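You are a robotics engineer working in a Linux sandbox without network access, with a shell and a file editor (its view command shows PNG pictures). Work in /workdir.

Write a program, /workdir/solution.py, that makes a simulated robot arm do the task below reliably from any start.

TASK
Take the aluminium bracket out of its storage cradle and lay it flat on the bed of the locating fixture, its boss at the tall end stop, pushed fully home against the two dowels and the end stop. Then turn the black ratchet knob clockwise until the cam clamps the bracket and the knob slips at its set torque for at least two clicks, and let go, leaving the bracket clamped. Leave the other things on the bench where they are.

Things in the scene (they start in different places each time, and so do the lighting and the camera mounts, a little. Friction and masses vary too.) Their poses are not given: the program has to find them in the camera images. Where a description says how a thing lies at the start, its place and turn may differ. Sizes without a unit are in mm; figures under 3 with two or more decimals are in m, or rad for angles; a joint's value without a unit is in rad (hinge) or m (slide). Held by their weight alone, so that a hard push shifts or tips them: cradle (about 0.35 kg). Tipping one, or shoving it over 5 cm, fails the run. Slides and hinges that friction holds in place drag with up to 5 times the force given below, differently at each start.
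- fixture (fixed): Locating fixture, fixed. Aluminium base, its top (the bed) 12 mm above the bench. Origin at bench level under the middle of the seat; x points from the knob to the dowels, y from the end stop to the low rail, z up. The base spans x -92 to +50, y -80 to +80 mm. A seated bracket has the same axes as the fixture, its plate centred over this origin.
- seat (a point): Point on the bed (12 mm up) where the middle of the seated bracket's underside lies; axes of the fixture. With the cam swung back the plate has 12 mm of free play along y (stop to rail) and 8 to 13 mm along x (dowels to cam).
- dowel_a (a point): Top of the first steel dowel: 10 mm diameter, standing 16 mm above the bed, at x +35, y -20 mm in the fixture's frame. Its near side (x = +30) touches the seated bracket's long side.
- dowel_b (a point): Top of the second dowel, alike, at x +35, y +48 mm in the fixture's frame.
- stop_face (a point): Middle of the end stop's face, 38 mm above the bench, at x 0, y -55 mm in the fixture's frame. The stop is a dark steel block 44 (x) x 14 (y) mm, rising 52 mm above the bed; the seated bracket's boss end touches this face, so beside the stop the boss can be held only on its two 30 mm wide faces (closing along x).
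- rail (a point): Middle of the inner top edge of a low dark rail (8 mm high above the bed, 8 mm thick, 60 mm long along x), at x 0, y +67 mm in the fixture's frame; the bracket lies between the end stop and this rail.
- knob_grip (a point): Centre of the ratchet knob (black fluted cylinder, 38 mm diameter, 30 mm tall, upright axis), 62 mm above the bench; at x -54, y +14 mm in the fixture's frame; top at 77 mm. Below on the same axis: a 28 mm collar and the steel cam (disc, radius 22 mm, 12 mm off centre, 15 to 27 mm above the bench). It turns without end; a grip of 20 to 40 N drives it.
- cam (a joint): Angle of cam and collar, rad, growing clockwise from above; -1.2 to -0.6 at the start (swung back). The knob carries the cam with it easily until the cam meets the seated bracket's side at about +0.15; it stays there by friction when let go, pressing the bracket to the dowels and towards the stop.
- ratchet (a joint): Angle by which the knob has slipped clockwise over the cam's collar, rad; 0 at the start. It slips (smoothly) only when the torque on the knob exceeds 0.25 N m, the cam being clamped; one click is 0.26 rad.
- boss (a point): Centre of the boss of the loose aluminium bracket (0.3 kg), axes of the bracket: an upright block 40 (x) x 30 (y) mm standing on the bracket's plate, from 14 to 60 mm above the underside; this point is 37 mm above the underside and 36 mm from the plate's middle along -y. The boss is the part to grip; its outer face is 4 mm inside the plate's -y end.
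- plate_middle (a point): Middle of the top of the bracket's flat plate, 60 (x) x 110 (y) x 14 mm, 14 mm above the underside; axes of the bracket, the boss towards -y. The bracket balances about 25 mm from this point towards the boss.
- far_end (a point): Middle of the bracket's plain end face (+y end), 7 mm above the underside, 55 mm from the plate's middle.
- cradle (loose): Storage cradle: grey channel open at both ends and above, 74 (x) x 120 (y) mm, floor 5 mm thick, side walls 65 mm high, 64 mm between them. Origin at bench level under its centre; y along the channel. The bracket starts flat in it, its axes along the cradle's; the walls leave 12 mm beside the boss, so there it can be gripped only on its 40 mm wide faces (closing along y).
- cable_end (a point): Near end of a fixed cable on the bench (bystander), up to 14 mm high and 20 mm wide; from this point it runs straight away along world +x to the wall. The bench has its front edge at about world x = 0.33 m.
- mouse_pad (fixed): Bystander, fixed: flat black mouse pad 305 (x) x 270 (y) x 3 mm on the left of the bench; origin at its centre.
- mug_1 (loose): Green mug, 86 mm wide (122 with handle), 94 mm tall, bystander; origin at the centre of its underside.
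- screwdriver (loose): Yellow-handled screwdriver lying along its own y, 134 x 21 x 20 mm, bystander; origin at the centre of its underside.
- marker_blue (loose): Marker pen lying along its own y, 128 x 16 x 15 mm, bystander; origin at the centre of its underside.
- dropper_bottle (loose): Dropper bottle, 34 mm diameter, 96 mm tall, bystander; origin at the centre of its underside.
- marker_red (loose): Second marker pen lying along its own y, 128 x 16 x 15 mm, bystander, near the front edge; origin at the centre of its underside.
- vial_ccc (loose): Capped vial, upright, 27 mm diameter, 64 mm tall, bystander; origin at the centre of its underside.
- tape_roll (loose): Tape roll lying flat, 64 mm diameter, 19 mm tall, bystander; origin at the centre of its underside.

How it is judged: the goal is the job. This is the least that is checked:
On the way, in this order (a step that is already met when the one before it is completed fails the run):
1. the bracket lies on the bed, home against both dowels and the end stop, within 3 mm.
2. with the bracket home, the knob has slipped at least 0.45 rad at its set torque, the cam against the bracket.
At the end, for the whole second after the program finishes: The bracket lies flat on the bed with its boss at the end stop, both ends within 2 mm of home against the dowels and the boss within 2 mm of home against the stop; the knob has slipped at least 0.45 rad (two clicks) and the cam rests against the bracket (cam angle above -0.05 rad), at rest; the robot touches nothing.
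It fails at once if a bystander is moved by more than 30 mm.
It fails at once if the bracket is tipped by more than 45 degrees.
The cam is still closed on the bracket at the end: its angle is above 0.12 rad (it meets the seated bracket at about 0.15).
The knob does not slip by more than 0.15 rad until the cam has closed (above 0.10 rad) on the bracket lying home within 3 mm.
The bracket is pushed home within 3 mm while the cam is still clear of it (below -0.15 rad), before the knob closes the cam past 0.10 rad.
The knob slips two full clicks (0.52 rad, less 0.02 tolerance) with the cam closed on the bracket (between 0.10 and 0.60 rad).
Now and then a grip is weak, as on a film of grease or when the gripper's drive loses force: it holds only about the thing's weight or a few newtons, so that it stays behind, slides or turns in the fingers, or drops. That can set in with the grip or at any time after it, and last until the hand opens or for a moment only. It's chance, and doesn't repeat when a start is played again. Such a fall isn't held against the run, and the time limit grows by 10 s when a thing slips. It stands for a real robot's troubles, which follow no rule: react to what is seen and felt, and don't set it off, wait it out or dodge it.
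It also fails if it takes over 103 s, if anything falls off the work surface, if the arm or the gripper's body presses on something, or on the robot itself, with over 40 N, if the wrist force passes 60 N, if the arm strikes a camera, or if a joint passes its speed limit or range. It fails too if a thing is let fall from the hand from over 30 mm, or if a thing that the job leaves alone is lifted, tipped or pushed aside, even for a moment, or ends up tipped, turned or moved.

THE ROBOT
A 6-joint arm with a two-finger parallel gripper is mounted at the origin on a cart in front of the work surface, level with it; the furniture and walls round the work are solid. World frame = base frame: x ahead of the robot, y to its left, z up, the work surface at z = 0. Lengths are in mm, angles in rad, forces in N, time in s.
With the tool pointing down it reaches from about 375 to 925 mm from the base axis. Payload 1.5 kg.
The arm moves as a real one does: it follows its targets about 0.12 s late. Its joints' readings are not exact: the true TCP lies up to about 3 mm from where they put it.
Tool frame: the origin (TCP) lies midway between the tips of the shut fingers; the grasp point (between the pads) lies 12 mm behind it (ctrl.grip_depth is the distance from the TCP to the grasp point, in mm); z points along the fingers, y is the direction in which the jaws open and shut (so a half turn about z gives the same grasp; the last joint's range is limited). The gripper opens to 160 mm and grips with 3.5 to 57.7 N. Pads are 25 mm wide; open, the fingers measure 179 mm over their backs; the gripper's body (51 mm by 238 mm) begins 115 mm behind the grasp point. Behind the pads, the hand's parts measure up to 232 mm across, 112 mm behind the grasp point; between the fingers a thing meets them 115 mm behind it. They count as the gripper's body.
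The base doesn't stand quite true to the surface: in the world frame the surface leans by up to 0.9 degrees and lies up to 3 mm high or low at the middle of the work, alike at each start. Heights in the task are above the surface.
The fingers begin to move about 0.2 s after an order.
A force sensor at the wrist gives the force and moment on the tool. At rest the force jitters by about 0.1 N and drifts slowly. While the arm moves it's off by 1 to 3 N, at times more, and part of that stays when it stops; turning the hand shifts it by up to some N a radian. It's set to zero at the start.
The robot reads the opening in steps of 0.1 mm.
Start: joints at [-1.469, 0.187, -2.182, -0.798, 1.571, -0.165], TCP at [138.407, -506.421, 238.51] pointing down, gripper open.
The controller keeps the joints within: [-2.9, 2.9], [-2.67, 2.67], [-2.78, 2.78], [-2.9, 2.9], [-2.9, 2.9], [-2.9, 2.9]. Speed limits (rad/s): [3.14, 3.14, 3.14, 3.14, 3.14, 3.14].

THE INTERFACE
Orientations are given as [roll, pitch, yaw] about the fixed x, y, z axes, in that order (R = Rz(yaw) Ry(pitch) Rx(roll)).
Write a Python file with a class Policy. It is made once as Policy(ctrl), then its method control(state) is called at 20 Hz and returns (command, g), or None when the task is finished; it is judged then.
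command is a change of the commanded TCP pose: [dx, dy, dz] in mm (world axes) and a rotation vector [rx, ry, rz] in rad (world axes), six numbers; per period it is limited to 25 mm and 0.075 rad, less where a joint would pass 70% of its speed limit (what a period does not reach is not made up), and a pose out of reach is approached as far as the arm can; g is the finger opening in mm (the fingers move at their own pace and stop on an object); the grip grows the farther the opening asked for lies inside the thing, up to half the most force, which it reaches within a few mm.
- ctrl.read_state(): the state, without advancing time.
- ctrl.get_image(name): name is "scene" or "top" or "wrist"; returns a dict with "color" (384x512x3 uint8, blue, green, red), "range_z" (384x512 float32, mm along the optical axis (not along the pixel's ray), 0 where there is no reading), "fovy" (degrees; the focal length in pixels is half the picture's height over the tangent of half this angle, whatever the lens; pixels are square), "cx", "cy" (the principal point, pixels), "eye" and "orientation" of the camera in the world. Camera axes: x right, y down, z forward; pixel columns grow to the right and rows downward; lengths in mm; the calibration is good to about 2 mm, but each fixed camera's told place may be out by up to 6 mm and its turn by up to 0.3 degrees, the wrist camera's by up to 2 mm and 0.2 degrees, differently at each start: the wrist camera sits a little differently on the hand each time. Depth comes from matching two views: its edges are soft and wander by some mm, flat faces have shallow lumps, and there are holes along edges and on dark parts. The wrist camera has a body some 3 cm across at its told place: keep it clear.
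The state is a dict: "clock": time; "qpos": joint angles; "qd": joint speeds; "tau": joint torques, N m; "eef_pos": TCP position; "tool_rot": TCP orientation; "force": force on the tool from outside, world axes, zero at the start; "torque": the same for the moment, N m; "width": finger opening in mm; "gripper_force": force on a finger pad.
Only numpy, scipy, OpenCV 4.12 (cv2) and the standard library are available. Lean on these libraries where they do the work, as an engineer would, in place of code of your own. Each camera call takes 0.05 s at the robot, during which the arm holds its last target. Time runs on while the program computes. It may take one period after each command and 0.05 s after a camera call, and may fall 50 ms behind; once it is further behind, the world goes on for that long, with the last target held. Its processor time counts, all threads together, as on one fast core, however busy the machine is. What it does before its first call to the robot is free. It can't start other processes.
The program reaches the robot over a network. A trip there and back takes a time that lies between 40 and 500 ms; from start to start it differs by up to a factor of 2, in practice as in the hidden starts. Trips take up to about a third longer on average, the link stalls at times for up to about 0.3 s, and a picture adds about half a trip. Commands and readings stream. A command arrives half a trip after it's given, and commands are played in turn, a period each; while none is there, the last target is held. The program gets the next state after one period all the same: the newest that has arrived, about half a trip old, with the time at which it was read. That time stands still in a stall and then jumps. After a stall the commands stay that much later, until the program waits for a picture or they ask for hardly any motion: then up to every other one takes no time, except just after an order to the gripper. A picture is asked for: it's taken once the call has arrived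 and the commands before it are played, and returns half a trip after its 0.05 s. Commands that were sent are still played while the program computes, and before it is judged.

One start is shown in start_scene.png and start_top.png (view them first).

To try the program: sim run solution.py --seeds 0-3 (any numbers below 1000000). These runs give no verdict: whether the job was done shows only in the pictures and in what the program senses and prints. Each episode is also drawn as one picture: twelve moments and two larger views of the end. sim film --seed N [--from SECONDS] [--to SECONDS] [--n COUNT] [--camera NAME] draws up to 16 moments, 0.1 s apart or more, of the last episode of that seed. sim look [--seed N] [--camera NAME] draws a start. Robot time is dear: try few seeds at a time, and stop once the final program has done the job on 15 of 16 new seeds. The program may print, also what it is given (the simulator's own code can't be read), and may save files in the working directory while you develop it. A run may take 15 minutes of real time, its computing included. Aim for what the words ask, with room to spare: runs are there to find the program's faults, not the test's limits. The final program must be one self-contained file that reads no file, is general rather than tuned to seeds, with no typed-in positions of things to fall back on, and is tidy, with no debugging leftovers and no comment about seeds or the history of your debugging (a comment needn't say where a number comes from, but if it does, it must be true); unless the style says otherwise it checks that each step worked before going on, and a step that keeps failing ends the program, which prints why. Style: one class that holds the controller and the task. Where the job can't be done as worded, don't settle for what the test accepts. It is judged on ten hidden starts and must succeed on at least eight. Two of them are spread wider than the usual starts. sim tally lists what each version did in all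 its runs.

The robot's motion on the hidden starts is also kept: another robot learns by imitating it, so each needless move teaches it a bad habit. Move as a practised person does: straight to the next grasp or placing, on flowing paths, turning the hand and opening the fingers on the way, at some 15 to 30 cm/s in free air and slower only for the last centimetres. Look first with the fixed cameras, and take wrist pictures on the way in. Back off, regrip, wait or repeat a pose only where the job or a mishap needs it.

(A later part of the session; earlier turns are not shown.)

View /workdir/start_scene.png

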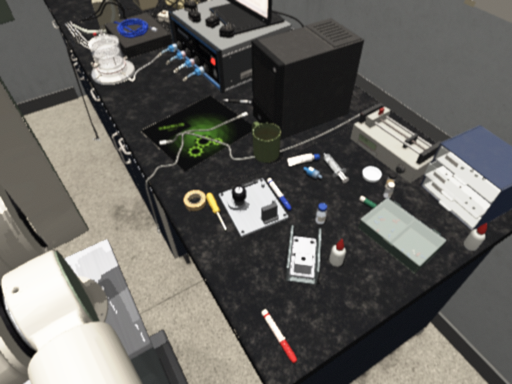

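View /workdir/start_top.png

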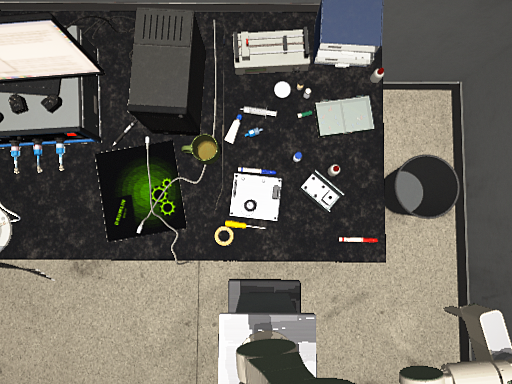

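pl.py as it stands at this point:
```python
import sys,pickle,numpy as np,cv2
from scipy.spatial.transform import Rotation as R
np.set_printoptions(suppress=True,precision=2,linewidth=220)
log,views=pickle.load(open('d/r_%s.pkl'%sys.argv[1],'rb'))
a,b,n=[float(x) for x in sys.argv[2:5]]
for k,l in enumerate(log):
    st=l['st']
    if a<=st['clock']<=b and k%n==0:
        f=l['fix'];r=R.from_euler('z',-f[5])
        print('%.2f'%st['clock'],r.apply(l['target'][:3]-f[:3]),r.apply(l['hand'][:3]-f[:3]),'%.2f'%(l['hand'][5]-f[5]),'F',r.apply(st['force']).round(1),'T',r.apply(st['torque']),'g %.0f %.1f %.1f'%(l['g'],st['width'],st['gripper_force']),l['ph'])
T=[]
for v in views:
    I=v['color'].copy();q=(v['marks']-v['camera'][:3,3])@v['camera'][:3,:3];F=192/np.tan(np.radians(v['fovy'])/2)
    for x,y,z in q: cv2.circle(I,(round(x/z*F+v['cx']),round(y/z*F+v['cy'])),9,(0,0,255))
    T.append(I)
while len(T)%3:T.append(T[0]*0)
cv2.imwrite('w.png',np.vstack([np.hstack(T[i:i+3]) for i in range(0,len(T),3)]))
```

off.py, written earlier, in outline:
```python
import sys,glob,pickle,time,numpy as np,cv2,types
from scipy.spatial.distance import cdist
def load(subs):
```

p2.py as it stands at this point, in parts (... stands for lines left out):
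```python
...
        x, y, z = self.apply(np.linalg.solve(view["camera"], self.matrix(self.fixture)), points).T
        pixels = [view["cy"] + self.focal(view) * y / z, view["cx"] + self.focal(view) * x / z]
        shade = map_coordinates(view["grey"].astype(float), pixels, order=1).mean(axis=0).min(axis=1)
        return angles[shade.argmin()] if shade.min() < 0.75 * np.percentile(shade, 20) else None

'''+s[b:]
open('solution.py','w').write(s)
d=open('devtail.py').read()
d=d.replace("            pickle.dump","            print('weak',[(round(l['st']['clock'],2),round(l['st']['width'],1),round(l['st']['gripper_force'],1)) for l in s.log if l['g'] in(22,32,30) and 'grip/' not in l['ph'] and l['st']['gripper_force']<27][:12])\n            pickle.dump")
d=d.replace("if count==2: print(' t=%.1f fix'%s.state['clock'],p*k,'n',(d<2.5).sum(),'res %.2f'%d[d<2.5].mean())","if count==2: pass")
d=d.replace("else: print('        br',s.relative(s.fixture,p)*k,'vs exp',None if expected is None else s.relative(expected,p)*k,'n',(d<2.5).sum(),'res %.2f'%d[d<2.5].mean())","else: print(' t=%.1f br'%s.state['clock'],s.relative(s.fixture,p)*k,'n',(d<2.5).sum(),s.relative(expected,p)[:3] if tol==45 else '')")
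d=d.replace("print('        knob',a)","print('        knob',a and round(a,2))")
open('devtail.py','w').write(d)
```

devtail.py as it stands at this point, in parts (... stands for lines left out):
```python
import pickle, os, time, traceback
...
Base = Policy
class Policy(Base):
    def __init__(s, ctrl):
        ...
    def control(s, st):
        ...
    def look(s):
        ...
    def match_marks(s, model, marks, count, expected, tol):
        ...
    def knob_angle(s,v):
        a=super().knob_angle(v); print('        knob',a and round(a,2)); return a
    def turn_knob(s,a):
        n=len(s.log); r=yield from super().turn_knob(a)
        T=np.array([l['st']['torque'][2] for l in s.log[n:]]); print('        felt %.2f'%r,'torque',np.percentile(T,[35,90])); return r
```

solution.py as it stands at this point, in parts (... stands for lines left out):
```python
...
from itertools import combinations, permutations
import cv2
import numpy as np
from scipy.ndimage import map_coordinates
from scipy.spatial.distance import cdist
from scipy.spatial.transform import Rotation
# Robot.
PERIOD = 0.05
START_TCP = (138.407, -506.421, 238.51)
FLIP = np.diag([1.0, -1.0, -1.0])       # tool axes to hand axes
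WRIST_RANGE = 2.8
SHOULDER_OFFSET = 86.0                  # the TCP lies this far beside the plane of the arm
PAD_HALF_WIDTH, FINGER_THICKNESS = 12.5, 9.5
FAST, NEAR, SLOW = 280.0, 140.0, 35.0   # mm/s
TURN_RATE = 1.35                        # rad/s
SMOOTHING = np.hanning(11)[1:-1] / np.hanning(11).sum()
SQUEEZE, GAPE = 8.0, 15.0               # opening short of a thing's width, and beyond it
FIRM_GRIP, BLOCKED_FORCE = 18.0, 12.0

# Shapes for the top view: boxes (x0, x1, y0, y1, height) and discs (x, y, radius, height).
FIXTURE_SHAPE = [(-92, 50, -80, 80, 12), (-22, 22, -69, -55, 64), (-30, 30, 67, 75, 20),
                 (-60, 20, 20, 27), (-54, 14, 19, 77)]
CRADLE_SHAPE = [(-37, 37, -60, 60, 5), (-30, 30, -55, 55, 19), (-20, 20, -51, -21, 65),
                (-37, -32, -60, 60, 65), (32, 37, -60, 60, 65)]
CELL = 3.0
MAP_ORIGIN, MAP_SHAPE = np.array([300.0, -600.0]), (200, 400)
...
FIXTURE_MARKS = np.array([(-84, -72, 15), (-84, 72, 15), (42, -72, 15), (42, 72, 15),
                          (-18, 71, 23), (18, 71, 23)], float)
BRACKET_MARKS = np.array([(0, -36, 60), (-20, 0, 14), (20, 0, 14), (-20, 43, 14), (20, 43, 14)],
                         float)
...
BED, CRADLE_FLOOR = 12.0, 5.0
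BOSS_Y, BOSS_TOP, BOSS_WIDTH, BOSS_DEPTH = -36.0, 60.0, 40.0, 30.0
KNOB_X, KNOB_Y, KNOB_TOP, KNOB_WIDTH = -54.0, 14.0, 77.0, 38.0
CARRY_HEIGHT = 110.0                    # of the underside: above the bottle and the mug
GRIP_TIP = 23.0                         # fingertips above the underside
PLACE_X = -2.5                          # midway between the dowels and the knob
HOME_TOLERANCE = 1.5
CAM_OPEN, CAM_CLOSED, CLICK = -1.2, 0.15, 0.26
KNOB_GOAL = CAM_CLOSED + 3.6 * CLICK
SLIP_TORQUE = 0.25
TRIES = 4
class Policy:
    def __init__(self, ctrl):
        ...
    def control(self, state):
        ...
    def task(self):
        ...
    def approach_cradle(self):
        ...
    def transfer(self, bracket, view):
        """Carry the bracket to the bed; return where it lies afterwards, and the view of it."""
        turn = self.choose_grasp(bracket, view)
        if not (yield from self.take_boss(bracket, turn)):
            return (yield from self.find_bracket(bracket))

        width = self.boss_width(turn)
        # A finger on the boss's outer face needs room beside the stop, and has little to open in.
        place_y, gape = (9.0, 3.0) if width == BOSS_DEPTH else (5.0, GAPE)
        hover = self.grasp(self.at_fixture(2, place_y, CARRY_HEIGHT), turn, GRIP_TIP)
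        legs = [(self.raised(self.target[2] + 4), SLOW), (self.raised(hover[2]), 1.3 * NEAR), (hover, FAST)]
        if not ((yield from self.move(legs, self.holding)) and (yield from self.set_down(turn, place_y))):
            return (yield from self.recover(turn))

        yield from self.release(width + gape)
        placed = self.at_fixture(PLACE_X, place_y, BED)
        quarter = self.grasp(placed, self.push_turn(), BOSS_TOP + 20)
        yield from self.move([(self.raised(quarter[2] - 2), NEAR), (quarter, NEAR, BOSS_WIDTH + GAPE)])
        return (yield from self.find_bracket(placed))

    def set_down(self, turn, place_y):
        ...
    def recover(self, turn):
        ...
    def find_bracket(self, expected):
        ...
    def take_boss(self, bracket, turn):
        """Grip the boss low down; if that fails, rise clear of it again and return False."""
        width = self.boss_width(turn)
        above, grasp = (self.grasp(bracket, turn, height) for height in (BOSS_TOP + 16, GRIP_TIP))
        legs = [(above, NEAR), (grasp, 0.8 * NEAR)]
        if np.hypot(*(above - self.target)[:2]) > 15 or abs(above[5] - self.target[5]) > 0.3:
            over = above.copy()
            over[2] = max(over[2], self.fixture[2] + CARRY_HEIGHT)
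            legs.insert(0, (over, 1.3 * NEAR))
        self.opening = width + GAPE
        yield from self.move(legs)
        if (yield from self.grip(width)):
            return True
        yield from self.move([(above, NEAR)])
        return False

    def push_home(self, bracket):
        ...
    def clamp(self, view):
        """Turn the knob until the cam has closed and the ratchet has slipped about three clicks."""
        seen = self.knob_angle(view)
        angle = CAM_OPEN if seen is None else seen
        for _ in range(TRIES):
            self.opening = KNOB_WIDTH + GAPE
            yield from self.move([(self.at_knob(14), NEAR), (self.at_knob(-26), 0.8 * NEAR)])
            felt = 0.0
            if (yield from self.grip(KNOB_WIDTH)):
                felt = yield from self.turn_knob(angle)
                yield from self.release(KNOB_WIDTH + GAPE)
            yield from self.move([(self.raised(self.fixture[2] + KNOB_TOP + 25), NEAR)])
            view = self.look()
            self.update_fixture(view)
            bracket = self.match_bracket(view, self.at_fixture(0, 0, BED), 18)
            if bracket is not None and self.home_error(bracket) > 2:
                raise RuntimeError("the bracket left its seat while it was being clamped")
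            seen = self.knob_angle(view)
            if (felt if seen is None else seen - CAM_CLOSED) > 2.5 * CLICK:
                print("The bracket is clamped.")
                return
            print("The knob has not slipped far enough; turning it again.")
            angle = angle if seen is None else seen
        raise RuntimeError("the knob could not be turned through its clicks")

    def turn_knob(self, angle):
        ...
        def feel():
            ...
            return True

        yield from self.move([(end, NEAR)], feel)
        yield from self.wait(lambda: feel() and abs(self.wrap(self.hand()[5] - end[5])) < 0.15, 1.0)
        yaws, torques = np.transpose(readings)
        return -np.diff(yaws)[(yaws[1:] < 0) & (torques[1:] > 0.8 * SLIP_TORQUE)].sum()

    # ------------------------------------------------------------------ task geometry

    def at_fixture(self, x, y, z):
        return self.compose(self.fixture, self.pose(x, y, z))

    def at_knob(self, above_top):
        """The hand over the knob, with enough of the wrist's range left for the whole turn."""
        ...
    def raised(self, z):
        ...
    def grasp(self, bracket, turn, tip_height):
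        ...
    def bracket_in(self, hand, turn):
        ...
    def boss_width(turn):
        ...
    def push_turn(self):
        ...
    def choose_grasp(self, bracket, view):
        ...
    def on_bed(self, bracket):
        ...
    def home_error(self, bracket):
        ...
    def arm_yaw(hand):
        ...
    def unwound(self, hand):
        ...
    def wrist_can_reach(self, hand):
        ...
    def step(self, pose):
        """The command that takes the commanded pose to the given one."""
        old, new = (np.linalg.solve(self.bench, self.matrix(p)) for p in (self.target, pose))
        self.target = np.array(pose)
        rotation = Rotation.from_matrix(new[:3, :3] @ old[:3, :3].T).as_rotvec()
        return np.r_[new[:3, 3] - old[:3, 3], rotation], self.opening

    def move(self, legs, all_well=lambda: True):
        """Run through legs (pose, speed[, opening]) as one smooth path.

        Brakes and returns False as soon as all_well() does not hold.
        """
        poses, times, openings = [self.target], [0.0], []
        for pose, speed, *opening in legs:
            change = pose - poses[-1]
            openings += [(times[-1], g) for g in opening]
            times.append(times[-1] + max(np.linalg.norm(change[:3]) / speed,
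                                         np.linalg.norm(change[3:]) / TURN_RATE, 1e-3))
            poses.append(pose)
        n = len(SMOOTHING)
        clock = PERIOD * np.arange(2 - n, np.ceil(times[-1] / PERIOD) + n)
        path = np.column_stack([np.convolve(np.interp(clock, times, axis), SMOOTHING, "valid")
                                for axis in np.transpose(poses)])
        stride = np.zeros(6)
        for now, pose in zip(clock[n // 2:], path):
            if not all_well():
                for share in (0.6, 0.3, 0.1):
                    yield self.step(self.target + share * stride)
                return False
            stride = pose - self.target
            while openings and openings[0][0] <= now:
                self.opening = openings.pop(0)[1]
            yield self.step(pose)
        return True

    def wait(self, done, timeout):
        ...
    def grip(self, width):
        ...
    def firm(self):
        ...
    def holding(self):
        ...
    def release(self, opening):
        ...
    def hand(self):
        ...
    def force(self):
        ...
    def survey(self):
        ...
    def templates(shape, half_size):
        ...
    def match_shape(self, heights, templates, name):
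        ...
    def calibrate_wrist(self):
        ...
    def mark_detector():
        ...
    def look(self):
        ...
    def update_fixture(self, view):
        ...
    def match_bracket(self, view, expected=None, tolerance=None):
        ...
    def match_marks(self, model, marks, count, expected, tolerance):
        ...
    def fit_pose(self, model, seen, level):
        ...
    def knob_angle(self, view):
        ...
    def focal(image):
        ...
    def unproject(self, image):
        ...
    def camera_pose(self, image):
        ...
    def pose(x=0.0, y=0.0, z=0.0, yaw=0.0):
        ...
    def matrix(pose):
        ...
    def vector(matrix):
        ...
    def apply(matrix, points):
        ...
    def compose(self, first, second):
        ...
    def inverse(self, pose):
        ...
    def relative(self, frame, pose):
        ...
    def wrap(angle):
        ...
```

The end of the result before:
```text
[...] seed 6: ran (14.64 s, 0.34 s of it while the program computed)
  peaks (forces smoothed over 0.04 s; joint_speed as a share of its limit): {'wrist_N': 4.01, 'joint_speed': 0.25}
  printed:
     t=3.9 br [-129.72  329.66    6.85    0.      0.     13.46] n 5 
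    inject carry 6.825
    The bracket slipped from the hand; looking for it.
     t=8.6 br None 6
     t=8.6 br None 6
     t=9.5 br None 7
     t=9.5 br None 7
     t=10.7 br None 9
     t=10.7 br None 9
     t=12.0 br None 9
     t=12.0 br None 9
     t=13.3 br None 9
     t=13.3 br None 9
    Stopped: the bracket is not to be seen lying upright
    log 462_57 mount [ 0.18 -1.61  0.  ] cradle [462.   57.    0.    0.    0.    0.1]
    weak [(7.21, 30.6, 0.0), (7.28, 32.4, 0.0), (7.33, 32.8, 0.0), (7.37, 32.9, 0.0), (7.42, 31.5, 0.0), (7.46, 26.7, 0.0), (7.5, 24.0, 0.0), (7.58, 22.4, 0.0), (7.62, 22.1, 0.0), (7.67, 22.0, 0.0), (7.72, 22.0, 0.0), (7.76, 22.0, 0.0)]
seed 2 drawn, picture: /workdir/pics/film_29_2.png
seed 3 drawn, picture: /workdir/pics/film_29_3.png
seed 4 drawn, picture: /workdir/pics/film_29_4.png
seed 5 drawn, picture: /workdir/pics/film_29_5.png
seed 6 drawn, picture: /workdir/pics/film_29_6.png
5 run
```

```bash
cd /workdir; python3 pl.py 579_-294 15.5 20.2 2 | cut -c1-160;  python3 pl.py 525_-267 7.5 13.5 2 | cut -c1-160; python3 pl.py 462_57 0 0 1; sim film --seed 6 --from 7 --to 8.2 --n 12 --camera wrist
```

View /workdir/w.png

```text
15.78 [-54.13  13.53  94.21] [-53.87  13.03  95.5 ] -0.65 F [ 0.1 -0.4 -0.2] T [-0.    0.02 -0.01] g 53 55.0 0.0 clamp/move
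15.88 [-54.09  13.69  90.51] [-53.71  13.14  95.62] -0.65 F [-0.1 -0.1 -0.1] T [-0.02  0.02  0.02] g 53 55.0 0.0 clamp/move
15.97 [-54.03  13.89  82.49] [-53.5   13.25  95.57] -0.65 F [ 0.  -0.5  0.3] T [-0.    0.02  0.  ] g 53 55.0 0.0 clamp/move
16.07 [-54.    13.99  71.77] [-53.09  13.41  94.03] -0.65 F [-0.  -0.4  0.6] T [-0.03  0.03  0.01] g 53 53.7 0.0 clamp/move
16.18 [-54.   14.   61.5] [-52.97  13.68  87.79] -0.65 F [ 0.1 -0.4  0.5] T [0.   0.01 0.  ] g 53 53.1 0.0 clamp/move
16.28 [-54.   14.   54.4] [-53.59  13.91  77.41] -0.65 F [ 0.3 -0.3  0.4] T [ 0.02  0.02 -0.01] g 53 53.0 0.0 clamp/move
16.38 [-54.    14.    51.45] [-54.55  14.03  65.55] -0.65 F [ 0.1 -0.1 -0.1] T [-0.01  0.02 -0.  ] g 53 53.0 0.0 clamp/move
16.48 [-54.  14.  51.] [-55.27  14.07  56.66] -0.65 F [ 0.5 -0.5 -0.6] T [-0.  0. -0.] g 53 53.0 0.0 clamp/move
16.57 [-54.  14.  51.] [-55.55  14.11  51.49] -0.65 F [ 0.3  0.1 -1.1] T [ 0.    0.03 -0.01] g 30 53.0 0.0 clamp/grip/wait
16.68 [-54.  14.  51.] [-54.93  14.1   50.53] -0.65 F [-0.1 -0.2 -0.1] T [0.02 0.04 0.  ] g 30 53.0 0.0 clamp/grip/wait
16.77 [-54.  14.  51.] [-54.07  14.05  51.14] -0.65 F [-0.2 -0.5  0.4] T [-0.03  0.03 -0.01] g 30 53.0 0.0 clamp/grip/wait
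16.88 [-54.  14.  51.] [-54.01  14.03  51.12] -0.65 F [-0.2 -0.5  0.1] T [-0.01  0.05  0.01] g 30 48.6 0.0 clamp/grip/wait
16.98 [-54.  14.  51.] [-54.17  13.67  51.19] -0.65 F [-1.6 -0.5  1.7] T [-0.11  0.33 -0.04] g 30 37.5 28.8 clamp/turn_knob/turn_knob/move
17.08 [-54.  14.  51.] [-54.11  13.65  51.18] -0.65 F [-2.8 -1.1  2.7] T [-0.13  0.66 -0.06] g 30 37.5 28.8 clamp/turn_knob/turn_knob/move
17.18 [-54.  14.  51.] [-54.12  13.65  51.17] -0.65 F [-2.8 -1.   3.2] T [-0.15  0.63 -0.03] g 30 37.5 28.8 clamp/turn_knob/turn_knob/move
17.27 [-54.  14.  51.] [-54.1   13.65  51.17] -0.65 F [-3.  -1.2  3.5] T [-0.19  0.75  0.1 ] g 30 37.5 28.8 clamp/turn_knob/turn_knob/move
17.38 [-54.  14.  51.] [-54.1   13.65  51.17] -0.70 F [-3.4 -1.2  3.5] T [-0.22  0.79  0.1 ] g 30 37.5 28.8 clamp/turn_knob/turn_knob/move
17.48 [-54.  14.  51.] [-54.11  13.64  51.17] -0.78 F [-3.3 -1.6  3.1] T [-0.22  0.82  0.1 ] g 30 37.5 28.8 clamp/turn_knob/turn_knob/move
17.58 [-54.  14.  51.] [-54.12  13.63  51.16] -0.89 F [-3.6 -1.3  3.5] T [-0.2   0.84  0.11] g 30 37.5 28.8 clamp/turn_knob/turn_knob/move
17.68 [-54.  14.  51.] [-54.13  13.61  51.16] -1.03 F [-4.  -1.3  2.8] T [-0.22  0.87  0.11] g 30 37.5 28.8 clamp/turn_knob/turn_knob/move
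17.78 [-54.  14.  51.] [-54.14  13.61  51.16] -1.16 F [-3.4 -0.6  3. ] T [-0.22  0.88  0.1 ] g 30 37.5 28.8 clamp/turn_knob/turn_knob/move
17.88 [-54.  14.  51.] [-54.16  13.6   51.16] -1.29 F [-3.3 -1.5  3.6] T [-0.22  0.93  0.07] g 30 37.5 28.8 clamp/turn_knob/turn_knob/move
17.98 [-54.  14.  51.] [-54.19  13.61  51.14] -1.43 F [-4.2 -0.8  4.4] T [-0.16  1.19  0.17] g 30 37.5 28.8 clamp/turn_knob/turn_knob/move
18.06 [-54.  14.  51.] [-54.57  13.33  51.08] -1.52 F [-6.9 -1.6  6.9] T [-0.54  1.73  0.92] g 30 37.4 28.9 clamp/turn_knob/turn_knob/move
18.18 [-54.  14.  51.] [-54.92  11.51  51.01] -1.68 F [-10.1  -4.7  10.4] T [-1.09  2.52  1.02] g 30 37.4 28.8 clamp/turn_knob/turn_knob/move
18.28 [-54.  14.  51.] [-55.2   11.57  50.96] -1.83 F [-14.2  -4.1  13.7] T [-0.85  3.53  1.02] g 30 37.4 28.8 clamp/turn_knob/turn_knob/move
18.38 [-54.  14.  51.] [-55.42  11.69  50.92] -1.95 F [-16.7  -3.7  17.2] T [-0.77  4.27  1.02] g 30 37.4 28.8 clamp/turn_knob/turn_knob/move
18.48 [-54.  14.  51.] [-55.67  11.85  50.89] -2.08 F [-17.5  -4.3  19.8] T [-0.69  4.71  1.02] g 30 37.4 28.8 clamp/turn_knob/turn_knob/move
18.57 [-54.  14.  51.] [-55.76  12.1   50.81] -2.20 F [-17.9  -2.8  19.6] T [-0.52  4.71  1.03] g 30 37.4 28.8 clamp/turn_knob/turn_knob/move
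18.68 [-54.  14.  51.] [-55.89  12.23  50.81] -2.29 F [-19.3  -2.6  20.6] T [-0.47  4.84  1.01] g 53 37.4 28.8 clamp/release/wait
18.77 [-54.  14.  51.] [-55.95  12.3   50.81] -2.33 F [-19.2  -2.8  21. ] T [-0.42  4.95  1.01] g 53 37.4 28.8 clamp/release/wait
18.88 [-54.  14.  51.] [-55.96  12.32  50.8 ] -2.35 F [-19.7  -2.7  21.4] T [-0.39  5.    1.01] g 53 37.4 28.8 clamp/release/wait
18.98 [-54.  14.  51.] [-55.97  12.32  50.8 ] -2.35 F [-19.7  -2.7  21.4] T [-0.41  5.02  1.02] g 53 37.4 28.8 clamp/release/wait
19.07 [-54.    14.    51.75] [-53.37  14.5   51.42] -2.36 F [0.7 0.1 0. ] T [ 0.02 -0.05  0.02] g 53 46.8 0.0 clamp/move
19.18 [-54.    14.    56.08] [-53.56  14.22  51.3 ] -2.36 F [-0.1  0.  -0.2] T [-0.01  0.03  0.01] g 53 52.3 0.0 clamp/move
19.27 [-54.    14.    65.75] [-53.21  14.33  51.48] -2.36 F [1.3 0.1 0.3] T [ 0.02 -0.08  0.  ] g 53 52.9 0.0 clamp/move
19.38 [-54.   14.   78.9] [-53.96  14.16  52.1 ] -2.36 F [ 1.1  0.1 -1.1] T [ 0.01 -0.05  0.01] g 53 53.0 0.0 clamp/move
19.48 [-54.    14.    91.15] [-54.55  14.23  57.36] -2.36 F [ 0.9 -0.  -1. ] T [-0.02 -0.04 -0.  ] g 53 53.0 0.0 clamp/move
19.58 [-54.    14.    98.92] [-54.28  14.34  69.69] -2.36 F [ 0.6 -0.1 -1. ] T [ 0.02 -0.02  0.01] g 53 53.0 0.0 clamp/move
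19.68 [-54.    14.   101.69] [-53.64  14.34  82.7 ] -2.36 F [ 0.8  0.5 -0.1] T [-0.   -0.05 -0.  ] g 53 53.0 0.0 clamp/move
19.78 [-54.  14. 102.] [-53.53  14.52  95.38] -2.36 F [1.1 0.1 0.4] T [-0.01 -0.01 -0.01] g 53 53.0 0.0 clamp/move
7.50 [  0.38 -27.49  90.02] [  4.22 -27.76 126.62] 0.00 F [ 1.  -0.5 -1.9] T [-0.08 -0.07  0.01] g 22 29.9 28.7 transfer/set_down/move
7.60 [ -0.7  -27.5   79.08] [  2.21 -27.07 116.32] 0.00 F [-1.3  0.  -3.5] T [-0.01  0.13  0.01] g 22 29.9 28.7 transfer/set_down/move
7.70 [ -1.42 -27.5   70.86] [  2.25 -27.32 105.39] 0.00 F [-0.8 -0.4 -0.7] T [0.01 0.05 0.01] g 22 31.0 0.0 transfer/set_down/move
7.80 [ -1.6 -27.5  68.8] [  2.11 -27.64  94.26] 0.00 F [-0.5 -1.1 -0. ] T [ 0.    0.02 -0.  ] g 22 32.8 0.0 transfer/set_down/move
8.20 [ -1.6  -27.5   69.55] [  0.67 -28.2   70.35] 0.00 F [-3.1  0.5  8.1] T [ 0.04  0.68 -0.02] g 22 22.0 4.5 transfer/recover/move
8.28 [ -1.6  -27.5   73.89] [  0.69 -28.2   70.37] 0.00 F [-2.9  0.5  6.9] T [ 0.03  0.57 -0.01] g 22 22.0 3.8 transfer/recover/move
8.38 [ -1.6  -27.5   83.55] [  0.69 -28.2   70.38] 0.00 F [-2.7  0.3  6.8] T [ 0.04  0.56 -0.04] g 22 22.0 3.6 transfer/recover/move
8.50 [ -1.6 -27.5  96.8] [  0.25 -27.98  70.57] 0.00 F [ 0.6 -0.5 -0.2] T [-0.04 -0.13 -0.  ] g 22 22.0 0.2 transfer/recover/move
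8.60 [ -1.56 -27.51 110.69] [ -2.18 -27.16  72.97] 0.00 F [-0.2  0.3 -1.6] T [ 0.03  0.03 -0.01] g 22 22.0 0.0 transfer/recover/move
8.69 [ -1.13 -27.64 122.78] [ -2.5  -27.18  81.49] 0.00 F [-0.2  0.1 -1. ] T [ 0.    0.02 -0.01] g 22 22.0 0.0 transfer/recover/move
8.80 [ -0.3  -27.89 130.24] [ -2.41 -27.12  96.17] 0.00 F [-0.8  0.1 -0.7] T [0.02 0.03 0.  ] g 45 22.0 0.0 transfer/recover/move
8.90 [  0.38 -28.09 132.76] [ -1.77 -27.27 110.73] 0.00 F [-0.3 -0.4 -0.7] T [ 0.    0.02 -0.01] g 45 22.0 0.0 transfer/recover/move
8.97 [  0.57 -28.15 133.  ] [ -1.09 -27.41 120.58] 0.00 F [ 0.5 -0.4  0.1] T [0.02 0.04 0.01] g 45 22.0 0.0 transfer/recover/move
9.38 [  0.26 -28.17 132.77] [ -0.12 -28.02 132.59] 0.00 F [-0.5 -0.1 -0.6] T [ 0.    0.02 -0.  ] g 55 44.4 0.0 push_home/take_boss/move
9.48 [ -0.04 -28.18 132.15] [  0.02 -28.11 132.6 ] 0.00 F [-0.7 -0.1 -0.3] T [-0.01  0.04 -0.  ] g 55 45.0 0.0 push_home/take_boss/move
9.58 [ -0.72 -28.21 130.77] [  0.09 -28.15 132.62] 0.00 F [-0.5 -0.1 -0.4] T [ 0.01  0.03 -0.01] g 55 45.0 0.0 push_home/take_boss/move
9.68 [ -1.65 -28.25 128.89] [  0.07 -28.15 132.54] 0.01 F [-0.5 -0.3 -0.3] T [ 0.02  0.01 -0.01] g 55 45.8 0.0 push_home/take_boss/move
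9.78 [ -2.63 -28.3  126.9 ] [  0.16 -28.18 132.09] 0.07 F [-0.5  0.1 -0.4] T [ 0.02  0.01 -0.02] g 55 53.8 0.0 push_home/take_boss/move
9.87 [ -3.62 -28.34 124.91] [  0.09 -28.22 131.34] 0.14 F [-0.3  0.1  0. ] T [-0.01  0.01  0.  ] g 55 54.8 0.0 push_home/take_boss/move
9.97 [ -4.6  -28.38 122.91] [ -1.05 -28.19 129.28] 0.26 F [-0.3 -0.3 -1. ] T [ 0.01  0.03 -0.  ] g 55 55.0 0.0 push_home/take_boss/move
10.08 [ -5.58 -28.43 120.92] [ -2.14 -28.23 127.13] 0.40 F [-0.2  0.2 -0.8] T [ 0.01  0.03 -0.01] g 55 55.0 0.0 push_home/take_boss/move
10.15 [ -6.57 -28.47 118.93] [ -2.68 -28.27 125.92] 0.48 F [-0.5 -0.2 -0.5] T [0.   0.01 0.01] g 55 55.0 0.0 push_home/take_boss/move
10.28 [ -7.55 -28.51 116.94] [ -3.95 -28.34 123.29] 0.66 F [-0.5 -1.   0.1] T [0.02 0.03 0.01] g 55 55.0 0.0 push_home/take_boss/move
10.36 [ -8.53 -28.56 114.95] [ -4.68 -28.38 121.79] 0.76 F [-0.8 -0.6 -0.5] T [0.01 0.02 0.02] g 55 55.0 0.0 push_home/take_boss/move
10.48 [ -9.51 -28.6  112.82] [ -5.86 -28.46 119.32] 0.93 F [-1.  -0.1 -0.6] T [-0.    0.03 -0.01] g 55 55.0 0.0 push_home/take_boss/move
10.58 [-10.33 -28.64 108.92] [ -6.81 -28.51 117.34] 1.07 F [-0.1 -0.1 -0.6] T [0.01 0.03 0.  ] g 55 55.0 0.0 push_home/take_boss/move
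10.66 [-10.82 -28.66 100.99] [ -7.52 -28.55 115.85] 1.17 F [-0.6 -0.3 -0.7] T [-0.    0.03 -0.  ] g 55 55.0 0.0 push_home/take_boss/move
10.77 [-10.97 -28.67  89.63] [ -8.45 -28.63 113.67] 1.31 F [-0.7 -0.4 -0.7] T [-0.02  0.03 -0.  ] g 55 55.0 0.0 push_home/take_boss/move
10.86 [-10.98 -28.67  77.65] [ -8.79 -28.78 111.13] 1.42 F [-0.  -0.   0.1] T [ 0.01  0.03 -0.  ] g 55 55.0 0.0 push_home/take_boss/move
10.97 [-10.98 -28.67  66.28] [ -8.82 -28.97 104.58] 1.51 F [-0.4 -0.4  0.4] T [-0.01  0.03  0.01] g 55 55.0 0.0 push_home/take_boss/move
11.07 [-10.98 -28.67  55.13] [ -9.22 -28.97  92.95] 1.54 F [-0.5  0.  -0.7] T [-0.    0.03 -0.01] g 55 55.0 0.0 push_home/take_boss/move
11.17 [-10.98 -28.67  45.06] [ -9.73 -28.88  81.38] 1.55 F [-0.7 -0.2 -0.8] T [-0.    0.04  0.01] g 55 55.0 0.0 push_home/take_boss/move
11.27 [-10.98 -28.67  38.35] [-10.36 -28.77  69.44] 1.55 F [-0.  -0.5 -1.7] T [-0.02 -0.04 -0.  ] g 55 55.0 0.0 push_home/take_boss/move
11.37 [-10.98 -28.67  35.71] [-10.12 -28.67  63.59] 1.55 F [-0.3  0.2  1.1] T [ 0.04 -0.    0.  ] g 55 55.0 0.0 push_home/take_boss/move
11.47 [-10.98 -28.67  35.34] [ -9.95 -29.18  53.68] 1.55 F [-1.2 -0.6 -0.7] T [-0.03  0.05  0.01] g 55 55.0 0.0 push_home/take_boss/move
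11.58 [-10.98 -28.67  35.34] [-11.94 -28.49  41.85] 1.55 F [-0.8 -0.3 -0.8] T [-0.    0.03 -0.  ] g 32 55.0 0.0 push_home/take_boss/grip/wait
11.68 [-10.98 -28.67  35.34] [-12.23 -28.29  36.08] 1.55 F [-0.6 -0.2 -1.4] T [0.02 0.03 0.01] g 32 55.0 0.0 push_home/take_boss/grip/wait
11.78 [-10.98 -28.67  35.34] [-11.42 -28.71  35.15] 1.55 F [-0.6 -0.7 -0.7] T [-0.02  0.01  0.02] g 32 55.0 0.0 push_home/take_boss/grip/wait
11.88 [-10.98 -28.67  35.34] [-10.6  -28.83  35.73] 1.55 F [-0.3 -0.4 -0.2] T [0.01 0.01 0.02] g 32 55.0 0.0 push_home/take_boss/grip/wait
11.97 [-10.98 -28.67  35.34] [-10.77 -28.83  35.59] 1.55 F [-0.6 -0.2 -0.8] T [0.01 0.05 0.  ] g 32 45.4 0.0 push_home/take_boss/grip/wait
12.08 [-10.86 -28.73  35.35] [-10.69 -28.84  35.65] 1.55 F [-0.4 -0.2 -0.9] T [0.   0.01 0.01] g 32 39.9 28.8 push_home/move
12.17 [-10.19 -29.12  35.39] [-10.69 -28.84  35.65] 1.55 F [-0.4 -0.4 -0.6] T [0.01 0.04 0.01] g 32 39.9 28.8 push_home/move
12.28 [ -8.7  -29.98  35.47] [-10.69 -28.85  35.65] 1.55 F [-0.4 -0.2 -0.5] T [ 0.01  0.03 -0.  ] g 32 39.9 28.8 push_home/move
12.38 [ -6.65 -31.16  35.58] [-10.69 -28.85  35.65] 1.55 F [-0.7 -0.3 -0.4] T [-0.01  0.02  0.02] g 32 39.9 28.8 push_home/move
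12.48 [ -4.49 -32.41  35.7 ] [-10.34 -28.94  35.65] 1.55 F [-1.2  0.1 -1.1] T [0.04 0.14 0.01] g 32 39.9 28.8 push_home/move
12.57 [ -2.41 -33.65  35.82] [ -9.26 -29.33  35.65] 1.56 F [-0.9  0.1 -1.1] T [0.04 0.1  0.  ] g 32 39.9 28.8 push_home/move
12.67 [ -0.78 -34.88  35.9 ] [ -7.32 -30.47  35.65] 1.56 F [-1.  -0.1 -1.4] T [0.03 0.06 0.01] g 32 39.9 28.8 push_home/move
12.78 [  0.14 -36.01  35.94] [ -5.04 -31.94  35.66] 1.56 F [-0.8 -0.1 -1.7] T [0.02 0.05 0.01] g 32 39.9 28.8 push_home/move
12.87 [  0.48 -36.84  35.95] [ -3.2  -33.16  35.67] 1.57 F [-0.9 -0.1 -2.2] T [0.   0.05 0.02] g 32 39.9 28.8 push_home/move
12.97 [  0.58 -37.22  35.95] [ -1.39 -34.52  35.67] 1.57 F [-0.2 -0.1 -3. ] T [-0.01  0.    0.  ] g 32 39.9 28.8 push_home/move
13.08 [  0.6  -37.3   35.95] [ -0.3  -35.78  35.67] 1.57 F [-0.5 -0.2 -3.3] T [-0.02  0.02  0.01] g 32 39.9 28.8 push_home/move
13.16 [  0.6  -37.3   35.95] [ -0.06 -36.37  35.67] 1.57 F [-2.1  0.5 -1.7] T [0.16 0.35 0.05] g 55 39.9 28.8 push_home/release/wait
13.27 [  0.6  -37.3   35.95] [ -0.03 -36.48  35.67] 1.57 F [-4.3  1.9  1.2] T [0.48 0.88 0.01] g 55 39.9 28.8 push_home/release/wait
13.38 [  0.6  -37.3   35.95] [ -0.02 -36.49  35.67] 1.57 F [-5.5  2.6  2.8] T [ 0.65  1.2  -0.02] g 55 39.9 28.8 push_home/release/wait
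13.48 [  0.6  -37.3   35.95] [ -0.01 -36.48  35.67] 1.57 F [-5.6  2.6  3.1] T [ 0.67  1.23 -0.01] g 55 39.9 28.8 push_home/release/wait
0.00 [-387.53 -268.54  244.11] [-388.86 -262.99  239.34] -1.20 F [0. 0. 0.] T [ 0.   -0.01  0.01] g 45 160.0 0.0 approach_cradle/move
picture: /workdir/pics/part_0_6.png
```

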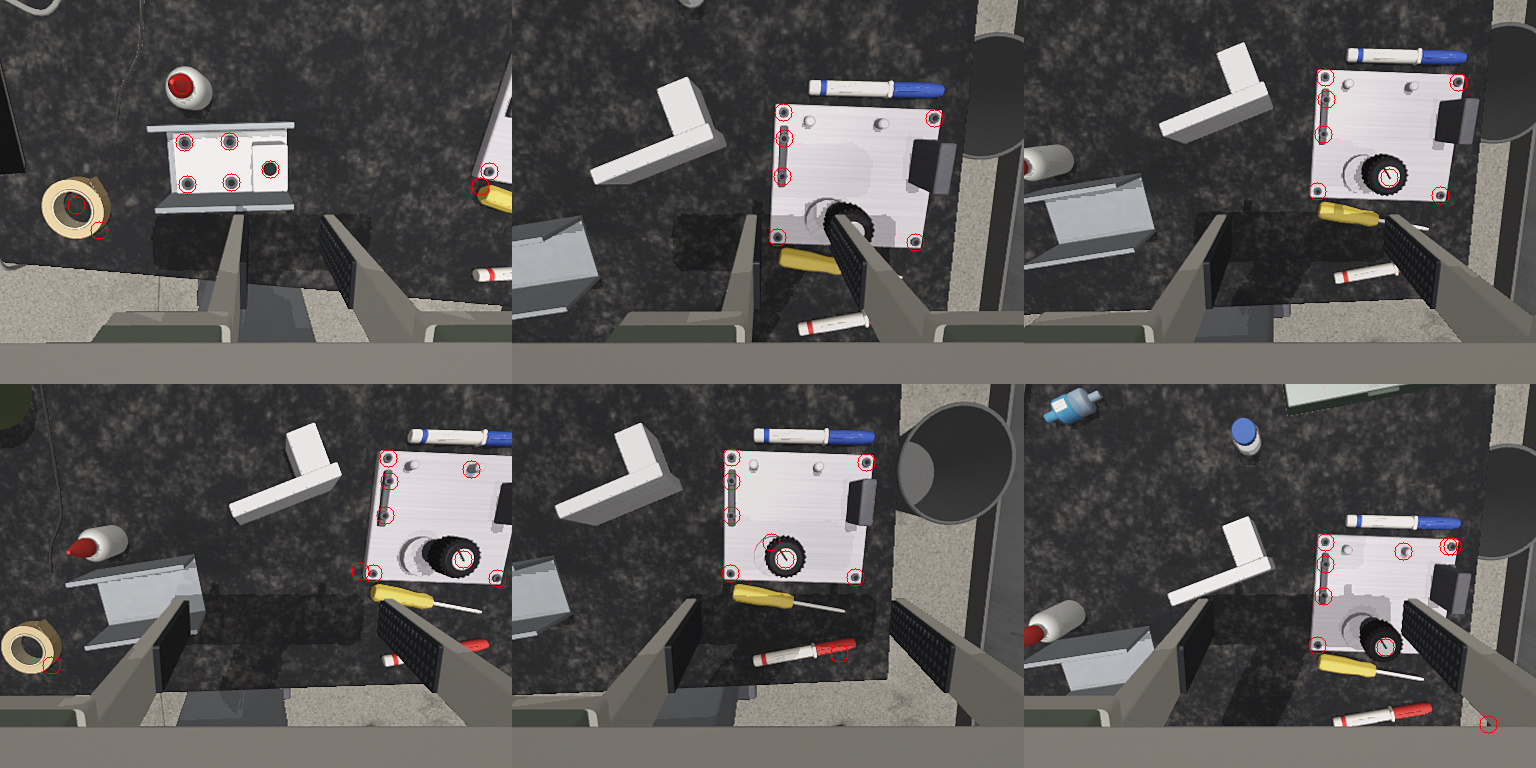

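View /workdir/pics/part_0_6.png

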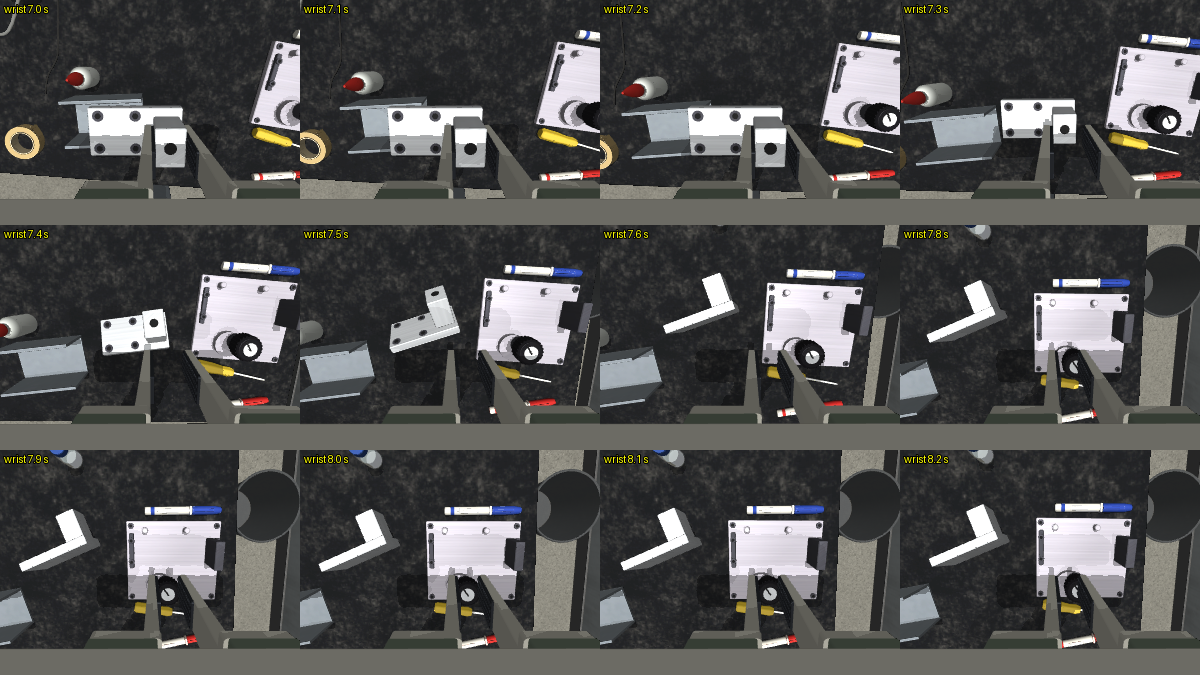

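```bash
cd /workdir; cat > p4.py <<'E'
s=open('solution.py').read()
def rep(a,b):
    global s
    assert a in s,a
    s=s.replace(a,b)
rep("(self.raised(hover[2]), 1.3 * NEAR), (hover, FAST)]","(self.raised(hover[2]), BRISK), (hover, CARRY)]")
rep("(over, 1.3 * NEAR)","(over, BRISK)")
rep('''FAST, NEAR, SLOW = 280.0, 140.0, 35.0   # mm/s
TURN_RATE = 1.35                        # rad/s
''','''FAST, CARRY, BRISK, NEAR, SLOW = 280.0, 230.0, 180.0, 140.0, 35.0   # mm/s
TURN_RATE = 1.35                        # rad/s; less on legs slower than NEAR
GIVE, GIVE_THRESHOLD = 0.12, 3.0        # mm/s of yielding per N of side load above this
''')
rep('''    def move(self, legs, all_well=lambda: True):''','''    def move(self, legs, all_well=lambda: True, unloaded=None):''')
rep('''as soon as all_well() does not hold.
''','''as soon as all_well() does not hold. Given the force reading
        of the unloaded hand, the path yields to side loads.
''')
rep('''np.linalg.norm(change[3:]) / TURN_RATE, 1e-3))''','''np.linalg.norm(change[3:]) / TURN_RATE / min(speed / NEAR, 1), 1e-3))''')
rep('''        stride = np.zeros(6)
''','''        stride, shift = np.zeros(6), np.zeros(6)
''')
rep('''            stride = pose - self.target
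''','''            if unloaded is not None:
                load = (self.force() - unloaded)[:2]
                shift[:2] += GIVE * PERIOD * load * (1 - GIVE_THRESHOLD / max(np.hypot(*load), GIVE_THRESHOLD))
            stride = pose + shift - self.target
''')
rep('''            yield self.step(pose)
        return True''','''            yield self.step(pose + shift)
        return True''')
a=s.index('            felt = 0.0\n');b=s.index('    # ------------------------------------------------------------------ task geometry')
s=s[:a]+'''            unloaded, felt = self.force(), 0.0
            if (yield from self.grip(KNOB_WIDTH)):
                felt = yield from self.turn_knob(angle, unloaded)
                yield from self.release(KNOB_WIDTH + GAPE)
            yield from self.move([(self.raised(self.fixture[2] + KNOB_TOP + 25), NEAR)])
            view = self.look()
            self.update_fixture(view)
            bracket = self.match_bracket(view, self.at_fixture(0, 0, BED), 18)
            error = np.nan if bracket is None else self.home_error(bracket)
            if error > 2:
                raise RuntimeError("the bracket left its seat while it was being clamped")
            seen = self.knob_angle(view)
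            slip = felt if seen is None else seen - CAM_CLOSED
            if slip > 2.4 * CLICK:
                print(f"Clamped {error:.1f} mm from home; the knob slipped {slip:.2f} rad ({felt:.2f} felt).")
                return
            print("The knob has not slipped far enough; turning it again.")
            angle = angle if seen is None else seen
        raise RuntimeError("the knob could not be turned through its clicks")

    def turn_knob(self, angle, unloaded):
        """Turn the knob on from this angle; return the slip felt after the cam should have closed."""
        idle, closed_yaw = self.state["torque"][2], self.target[5] - (CAM_CLOSED - angle)
        closing = self.target - self.pose(yaw=max(CAM_CLOSED - 0.1 - angle, 0))
        end = self.target - self.pose(yaw=KNOB_GOAL - angle)
        readings = []

        def feel():
            readings.append((self.wrap(self.hand()[5] - closed_yaw), self.state["torque"][2] - idle))
            return np.linalg.norm(self.force() - unloaded) < 2.5 * BLOCKED_FORCE

        yield from self.move([(closing, NEAR), (end, 0.6 * NEAR)], feel, unloaded)
        yield from self.wait(lambda: not feel() or abs(self.wrap(self.hand()[5] - self.target[5])) < 0.1, 1.0)
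        yaws, torques = np.transpose(readings)
        return -np.diff(yaws)[(yaws[1:] < 0) & (torques[1:] > 0.8 * SLIP_TORQUE)].sum()

'''+s[b:]
open('solution.py','w').write(s)
d=open('devtail.py').read()
d=d.replace("def turn_knob(s,a):","def turn_knob(s,a,u):").replace("turn_knob(a)","turn_knob(a,u)")
open('devtail.py','w').write(d)
E
python3 p4.py
sed -i "s/^MODES=.*/MODES=[(579,-294,'flip'),(618,0,'carry')]/" inj.py; cat solution.py devtail.py inj.py > devi.py; sim run devi.py --seeds 5 | grep -v 'fix None';sim run devi.py --seeds 0 | grep -v 'fix None'; python3 pl.py 579_-294 17 20.2 3 | cut -c1-160
cat > cam.py <<'E'
from off import *
from scipy.optimize import least_squares
m=load([]);P=m.Policy(None);T=[]
for f in sorted(glob.glob('d/r_*')):
    log,views=pickle.load(open(f,'rb'));v=views[-1];P.fixture=log[-1]['fix']
    X,Y=np.meshgrid(np.linspace(-90,-10,320),np.linspace(60,-20,320));q=P.apply(np.linalg.solve(v['camera'],P.matrix(P.fixture)),np.dstack([X,Y,X*0+27]));F=P.focal(v)
    I=cv2.remap(v['color'],(v['cx']+F*q[...,0]/q[...,2]).astype('f4'),(v['cy']+F*q[...,1]/q[...,2]).astype('f4'),cv2.INTER_CUBIC)
    c=np.array([-54+12*np.sin(.15),14+12*np.cos(.15)])
    for a in np.arange(0,6.28,.2): cv2.circle(I,(round((c[0]+22*np.cos(a)+90)*4),round((60-c[1]-22*np.sin(a))*4)),1,(0,0,255))
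    T.append(I)
cv2.imwrite('w.png',np.vstack([np.hstack(T[:5]),np.hstack(T[5:10])]))
E
python3 cam.py
```

View /workdir/w.png

```text
seed 5: ran (25.22 s, 0.33 s of it while the program computed)
  peaks (forces smoothed over 0.04 s; joint_speed as a share of its limit): {'wrist_N': 18.92, 'joint_speed': 0.43}
  printed:
     t=3.1 br [ -17.68 -213.13    5.28    0.      0.    -53.77] n 5 
    The bracket slipped from the hand; looking for it.
     t=6.5 br None 9
     t=6.5 br [ -17.32 -212.71    5.25    0.      0.    -53.84] n 5 
     t=10.5 br [  0.69   8.55 110.39   0.     0.    -0.64] n 5 [-0.43  0.45 -0.28]
     t=14.7 br [-1.82  8.88 12.59  0.    0.    0.03] n 5 
     t=19.1 br [-0.07  0.03 12.45  0.    0.    0.29] n 5 
            knob -0.63
            felt 0.89 torque [0.1  1.01]
     t=23.9 br [ 0.28  0.01 12.32  0.    0.    0.11] n 3 
            knob 0.84
    Clamped 0.4 mm from home; the knob slipped 0.69 rad (0.89 felt).
    log 579_-294 mount [ 1.56 -1.41  0.  ] cradle [ 579.   -294.      0.      0.      0.     -1.05]
    weak [(5.08, 29.9, 10.9), (5.13, 29.9, 9.6), (5.18, 29.9, 9.5), (5.23, 29.9, 9.5), (5.28, 29.9, 9.5), (5.33, 29.9, 9.5), (5.38, 29.9, 9.5), (5.41, 29.9, 9.5), (5.47, 29.9, 9.5), (5.53, 29.9, 9.5), (5.58, 29.7, 9.4), (5.63, 25.1, 0.0)]
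seed 5 drawn, picture: /workdir/pics/film_30_5.png
1 run
seed 0: ran (14.18 s, 0.32 s of it while the program computed)
  peaks (forces smoothed over 0.04 s; joint_speed as a share of its limit): {'wrist_N': 4.88, 'joint_speed': 0.18}
  printed:
     t=3.8 br [-36.17 278.07   6.33   0.     0.    49.58] n 5 
    inject carry 6.8333
    The bracket slipped from the hand; looking for it.
     t=8.4 br None 6
     t=8.4 br None 6
     t=9.4 br None 6
     t=9.4 br None 6
     t=10.4 br None 13
     t=10.4 br None 13
     t=11.7 br None 9
     t=11.7 br None 9
     t=12.8 br None 10
     t=12.8 br None 10
    Stopped: the bracket is not to be seen lying upright
    log 618_0 mount [-0.71 -1.45  0.  ] cradle [618.     0.     0.     0.     0.     0.52]
    weak [(7.19, 30.2, 0.6), (7.24, 32.0, 0.0), (7.28, 32.5, 0.0), (7.35, 32.9, 0.0), (7.39, 32.7, 0.0), (7.43, 28.6, 0.0), (7.5, 23.6, 0.0), (7.54, 22.7, 0.0), (7.59, 22.3, 0.0), (7.64, 22.0, 0.0), (7.68, 22.0, 0.0), (7.73, 22.0, 0.0)]
seed 0 drawn, picture: /workdir/pics/film_31_0.png
1 run
17.02 [  0.6  -37.3   35.94] [ -0.25 -36.18  35.67] -1.57 F [-5.9  2.1  3.1] T [0.45 1.46 0.13] g 55 39.9 28.8 push_home/release/wait
17.17 [  0.6  -37.3   35.94] [ -0.24 -36.19  35.68] -1.57 F [-6.9  2.6  4.3] T [0.61 1.74 0.11] g 55 39.9 28.8 push_home/release/wait
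17.32 [  0.6  -37.3   35.94] [ -0.24 -36.19  35.68] -1.57 F [-7.1  2.7  4.2] T [0.61 1.74 0.1 ] g 55 39.9 28.8 push_home/release/wait
17.46 [  0.6  -37.3   38.22] [  1.89 -37.58  36.98] -1.57 F [ 0.4 -0.2  0.3] T [ 0.   -0.02 -0.02] g 55 52.5 0.0 push_home/move
17.62 [  0.6  -37.3   50.69] [  1.82 -37.58  36.81] -1.57 F [ 0.2 -0.1 -0.2] T [0.03 0.   0.01] g 55 54.9 0.0 push_home/move
17.77 [  0.54 -37.24  70.83] [  0.55 -37.35  38.77] -1.57 F [ 0.4  0.2 -1.8] T [ 0.01  0.02 -0.02] g 55 55.0 0.0 push_home/move
17.91 [ -2.06 -34.8   87.37] [  0.4  -37.31  52.3 ] -1.57 F [ 0.5 -0.4 -0.8] T [ 0.02 -0.01 -0.01] g 55 55.0 0.0 push_home/move
18.04 [-10.89 -26.5   93.19] [  1.58 -37.39  71.98] -1.57 F [0.8 0.3 0.8] T [-0.   -0.01 -0.03] g 55 55.0 0.0 push_home/move
18.22 [-22.74 -15.37  93.85] [ -1.14 -35.52  91.57] -1.50 F [ 0.2 -1.3  0.7] T [-0.06 -0.05 -0.03] g 55 55.0 0.0 push_home/move
18.36 [-34.71  -4.13  94.29] [-10.98 -27.02  95.5 ] -1.35 F [-0.2  0.2  0. ] T [ 0.01  0.01 -0.03] g 55 55.0 0.0 push_home/move
18.52 [-46.11   6.58  94.71] [-24.2  -14.96  95.42] -1.15 F [ 0.9 -1.  -0.6] T [ 0.02  0.   -0.01] g 55 55.0 0.0 push_home/move
18.66 [-52.84  12.91  94.96] [-35.35  -4.3   95.88] -0.96 F [ 0.2 -0.6 -0.8] T [-0.02  0.03 -0.02] g 55 55.0 0.0 push_home/move
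18.81 [-54.  14.  95.] [-46.35   6.22  96.3 ] -0.77 F [-0.   0.3  0.1] T [0.02 0.06 0.  ] g 55 55.0 0.0 push_home/move
19.18 [-54.13  13.67  92.8 ] [-53.1   12.72  96.62] -0.65 F [-0.1 -0.2  0.2] T [0.01 0.03 0.01] g 53 55.0 0.0 clamp/move
19.32 [-54.04  13.91  82.42] [-53.53  13.1   95.53] -0.65 F [ 0.  -0.2  0. ] T [-0.02  0.04 -0.01] g 53 55.0 0.0 clamp/move
19.47 [-54.    14.    66.32] [-53.03  13.48  91.72] -0.65 F [ 0.2 -0.1  0.8] T [-0.04 -0.01 -0.  ] g 53 53.2 0.0 clamp/move
19.62 [-54.    14.    54.37] [-53.26  13.86  79.37] -0.65 F [0.2 0.7 0.2] T [-0.01 -0.01 -0.03] g 53 53.0 0.0 clamp/move
19.77 [-54.    14.    51.07] [-54.79  14.03  61.97] -0.65 F [ 0.6  0.1 -0.8] T [ 0.01  0.   -0.01] g 53 53.0 0.0 clamp/move
19.91 [-54.  14.  51.] [-55.57  14.11  52.11] -0.65 F [ 0.3 -0.3 -0.9] T [-0.02  0.02 -0.01] g 30 53.0 0.0 clamp/grip/wait
20.07 [-54.  14.  51.] [-54.6   14.09  50.71] -0.65 F [-0.6 -0.5  0. ] T [-0.01  0.04  0.01] g 30 53.0 0.0 clamp/grip/wait
```

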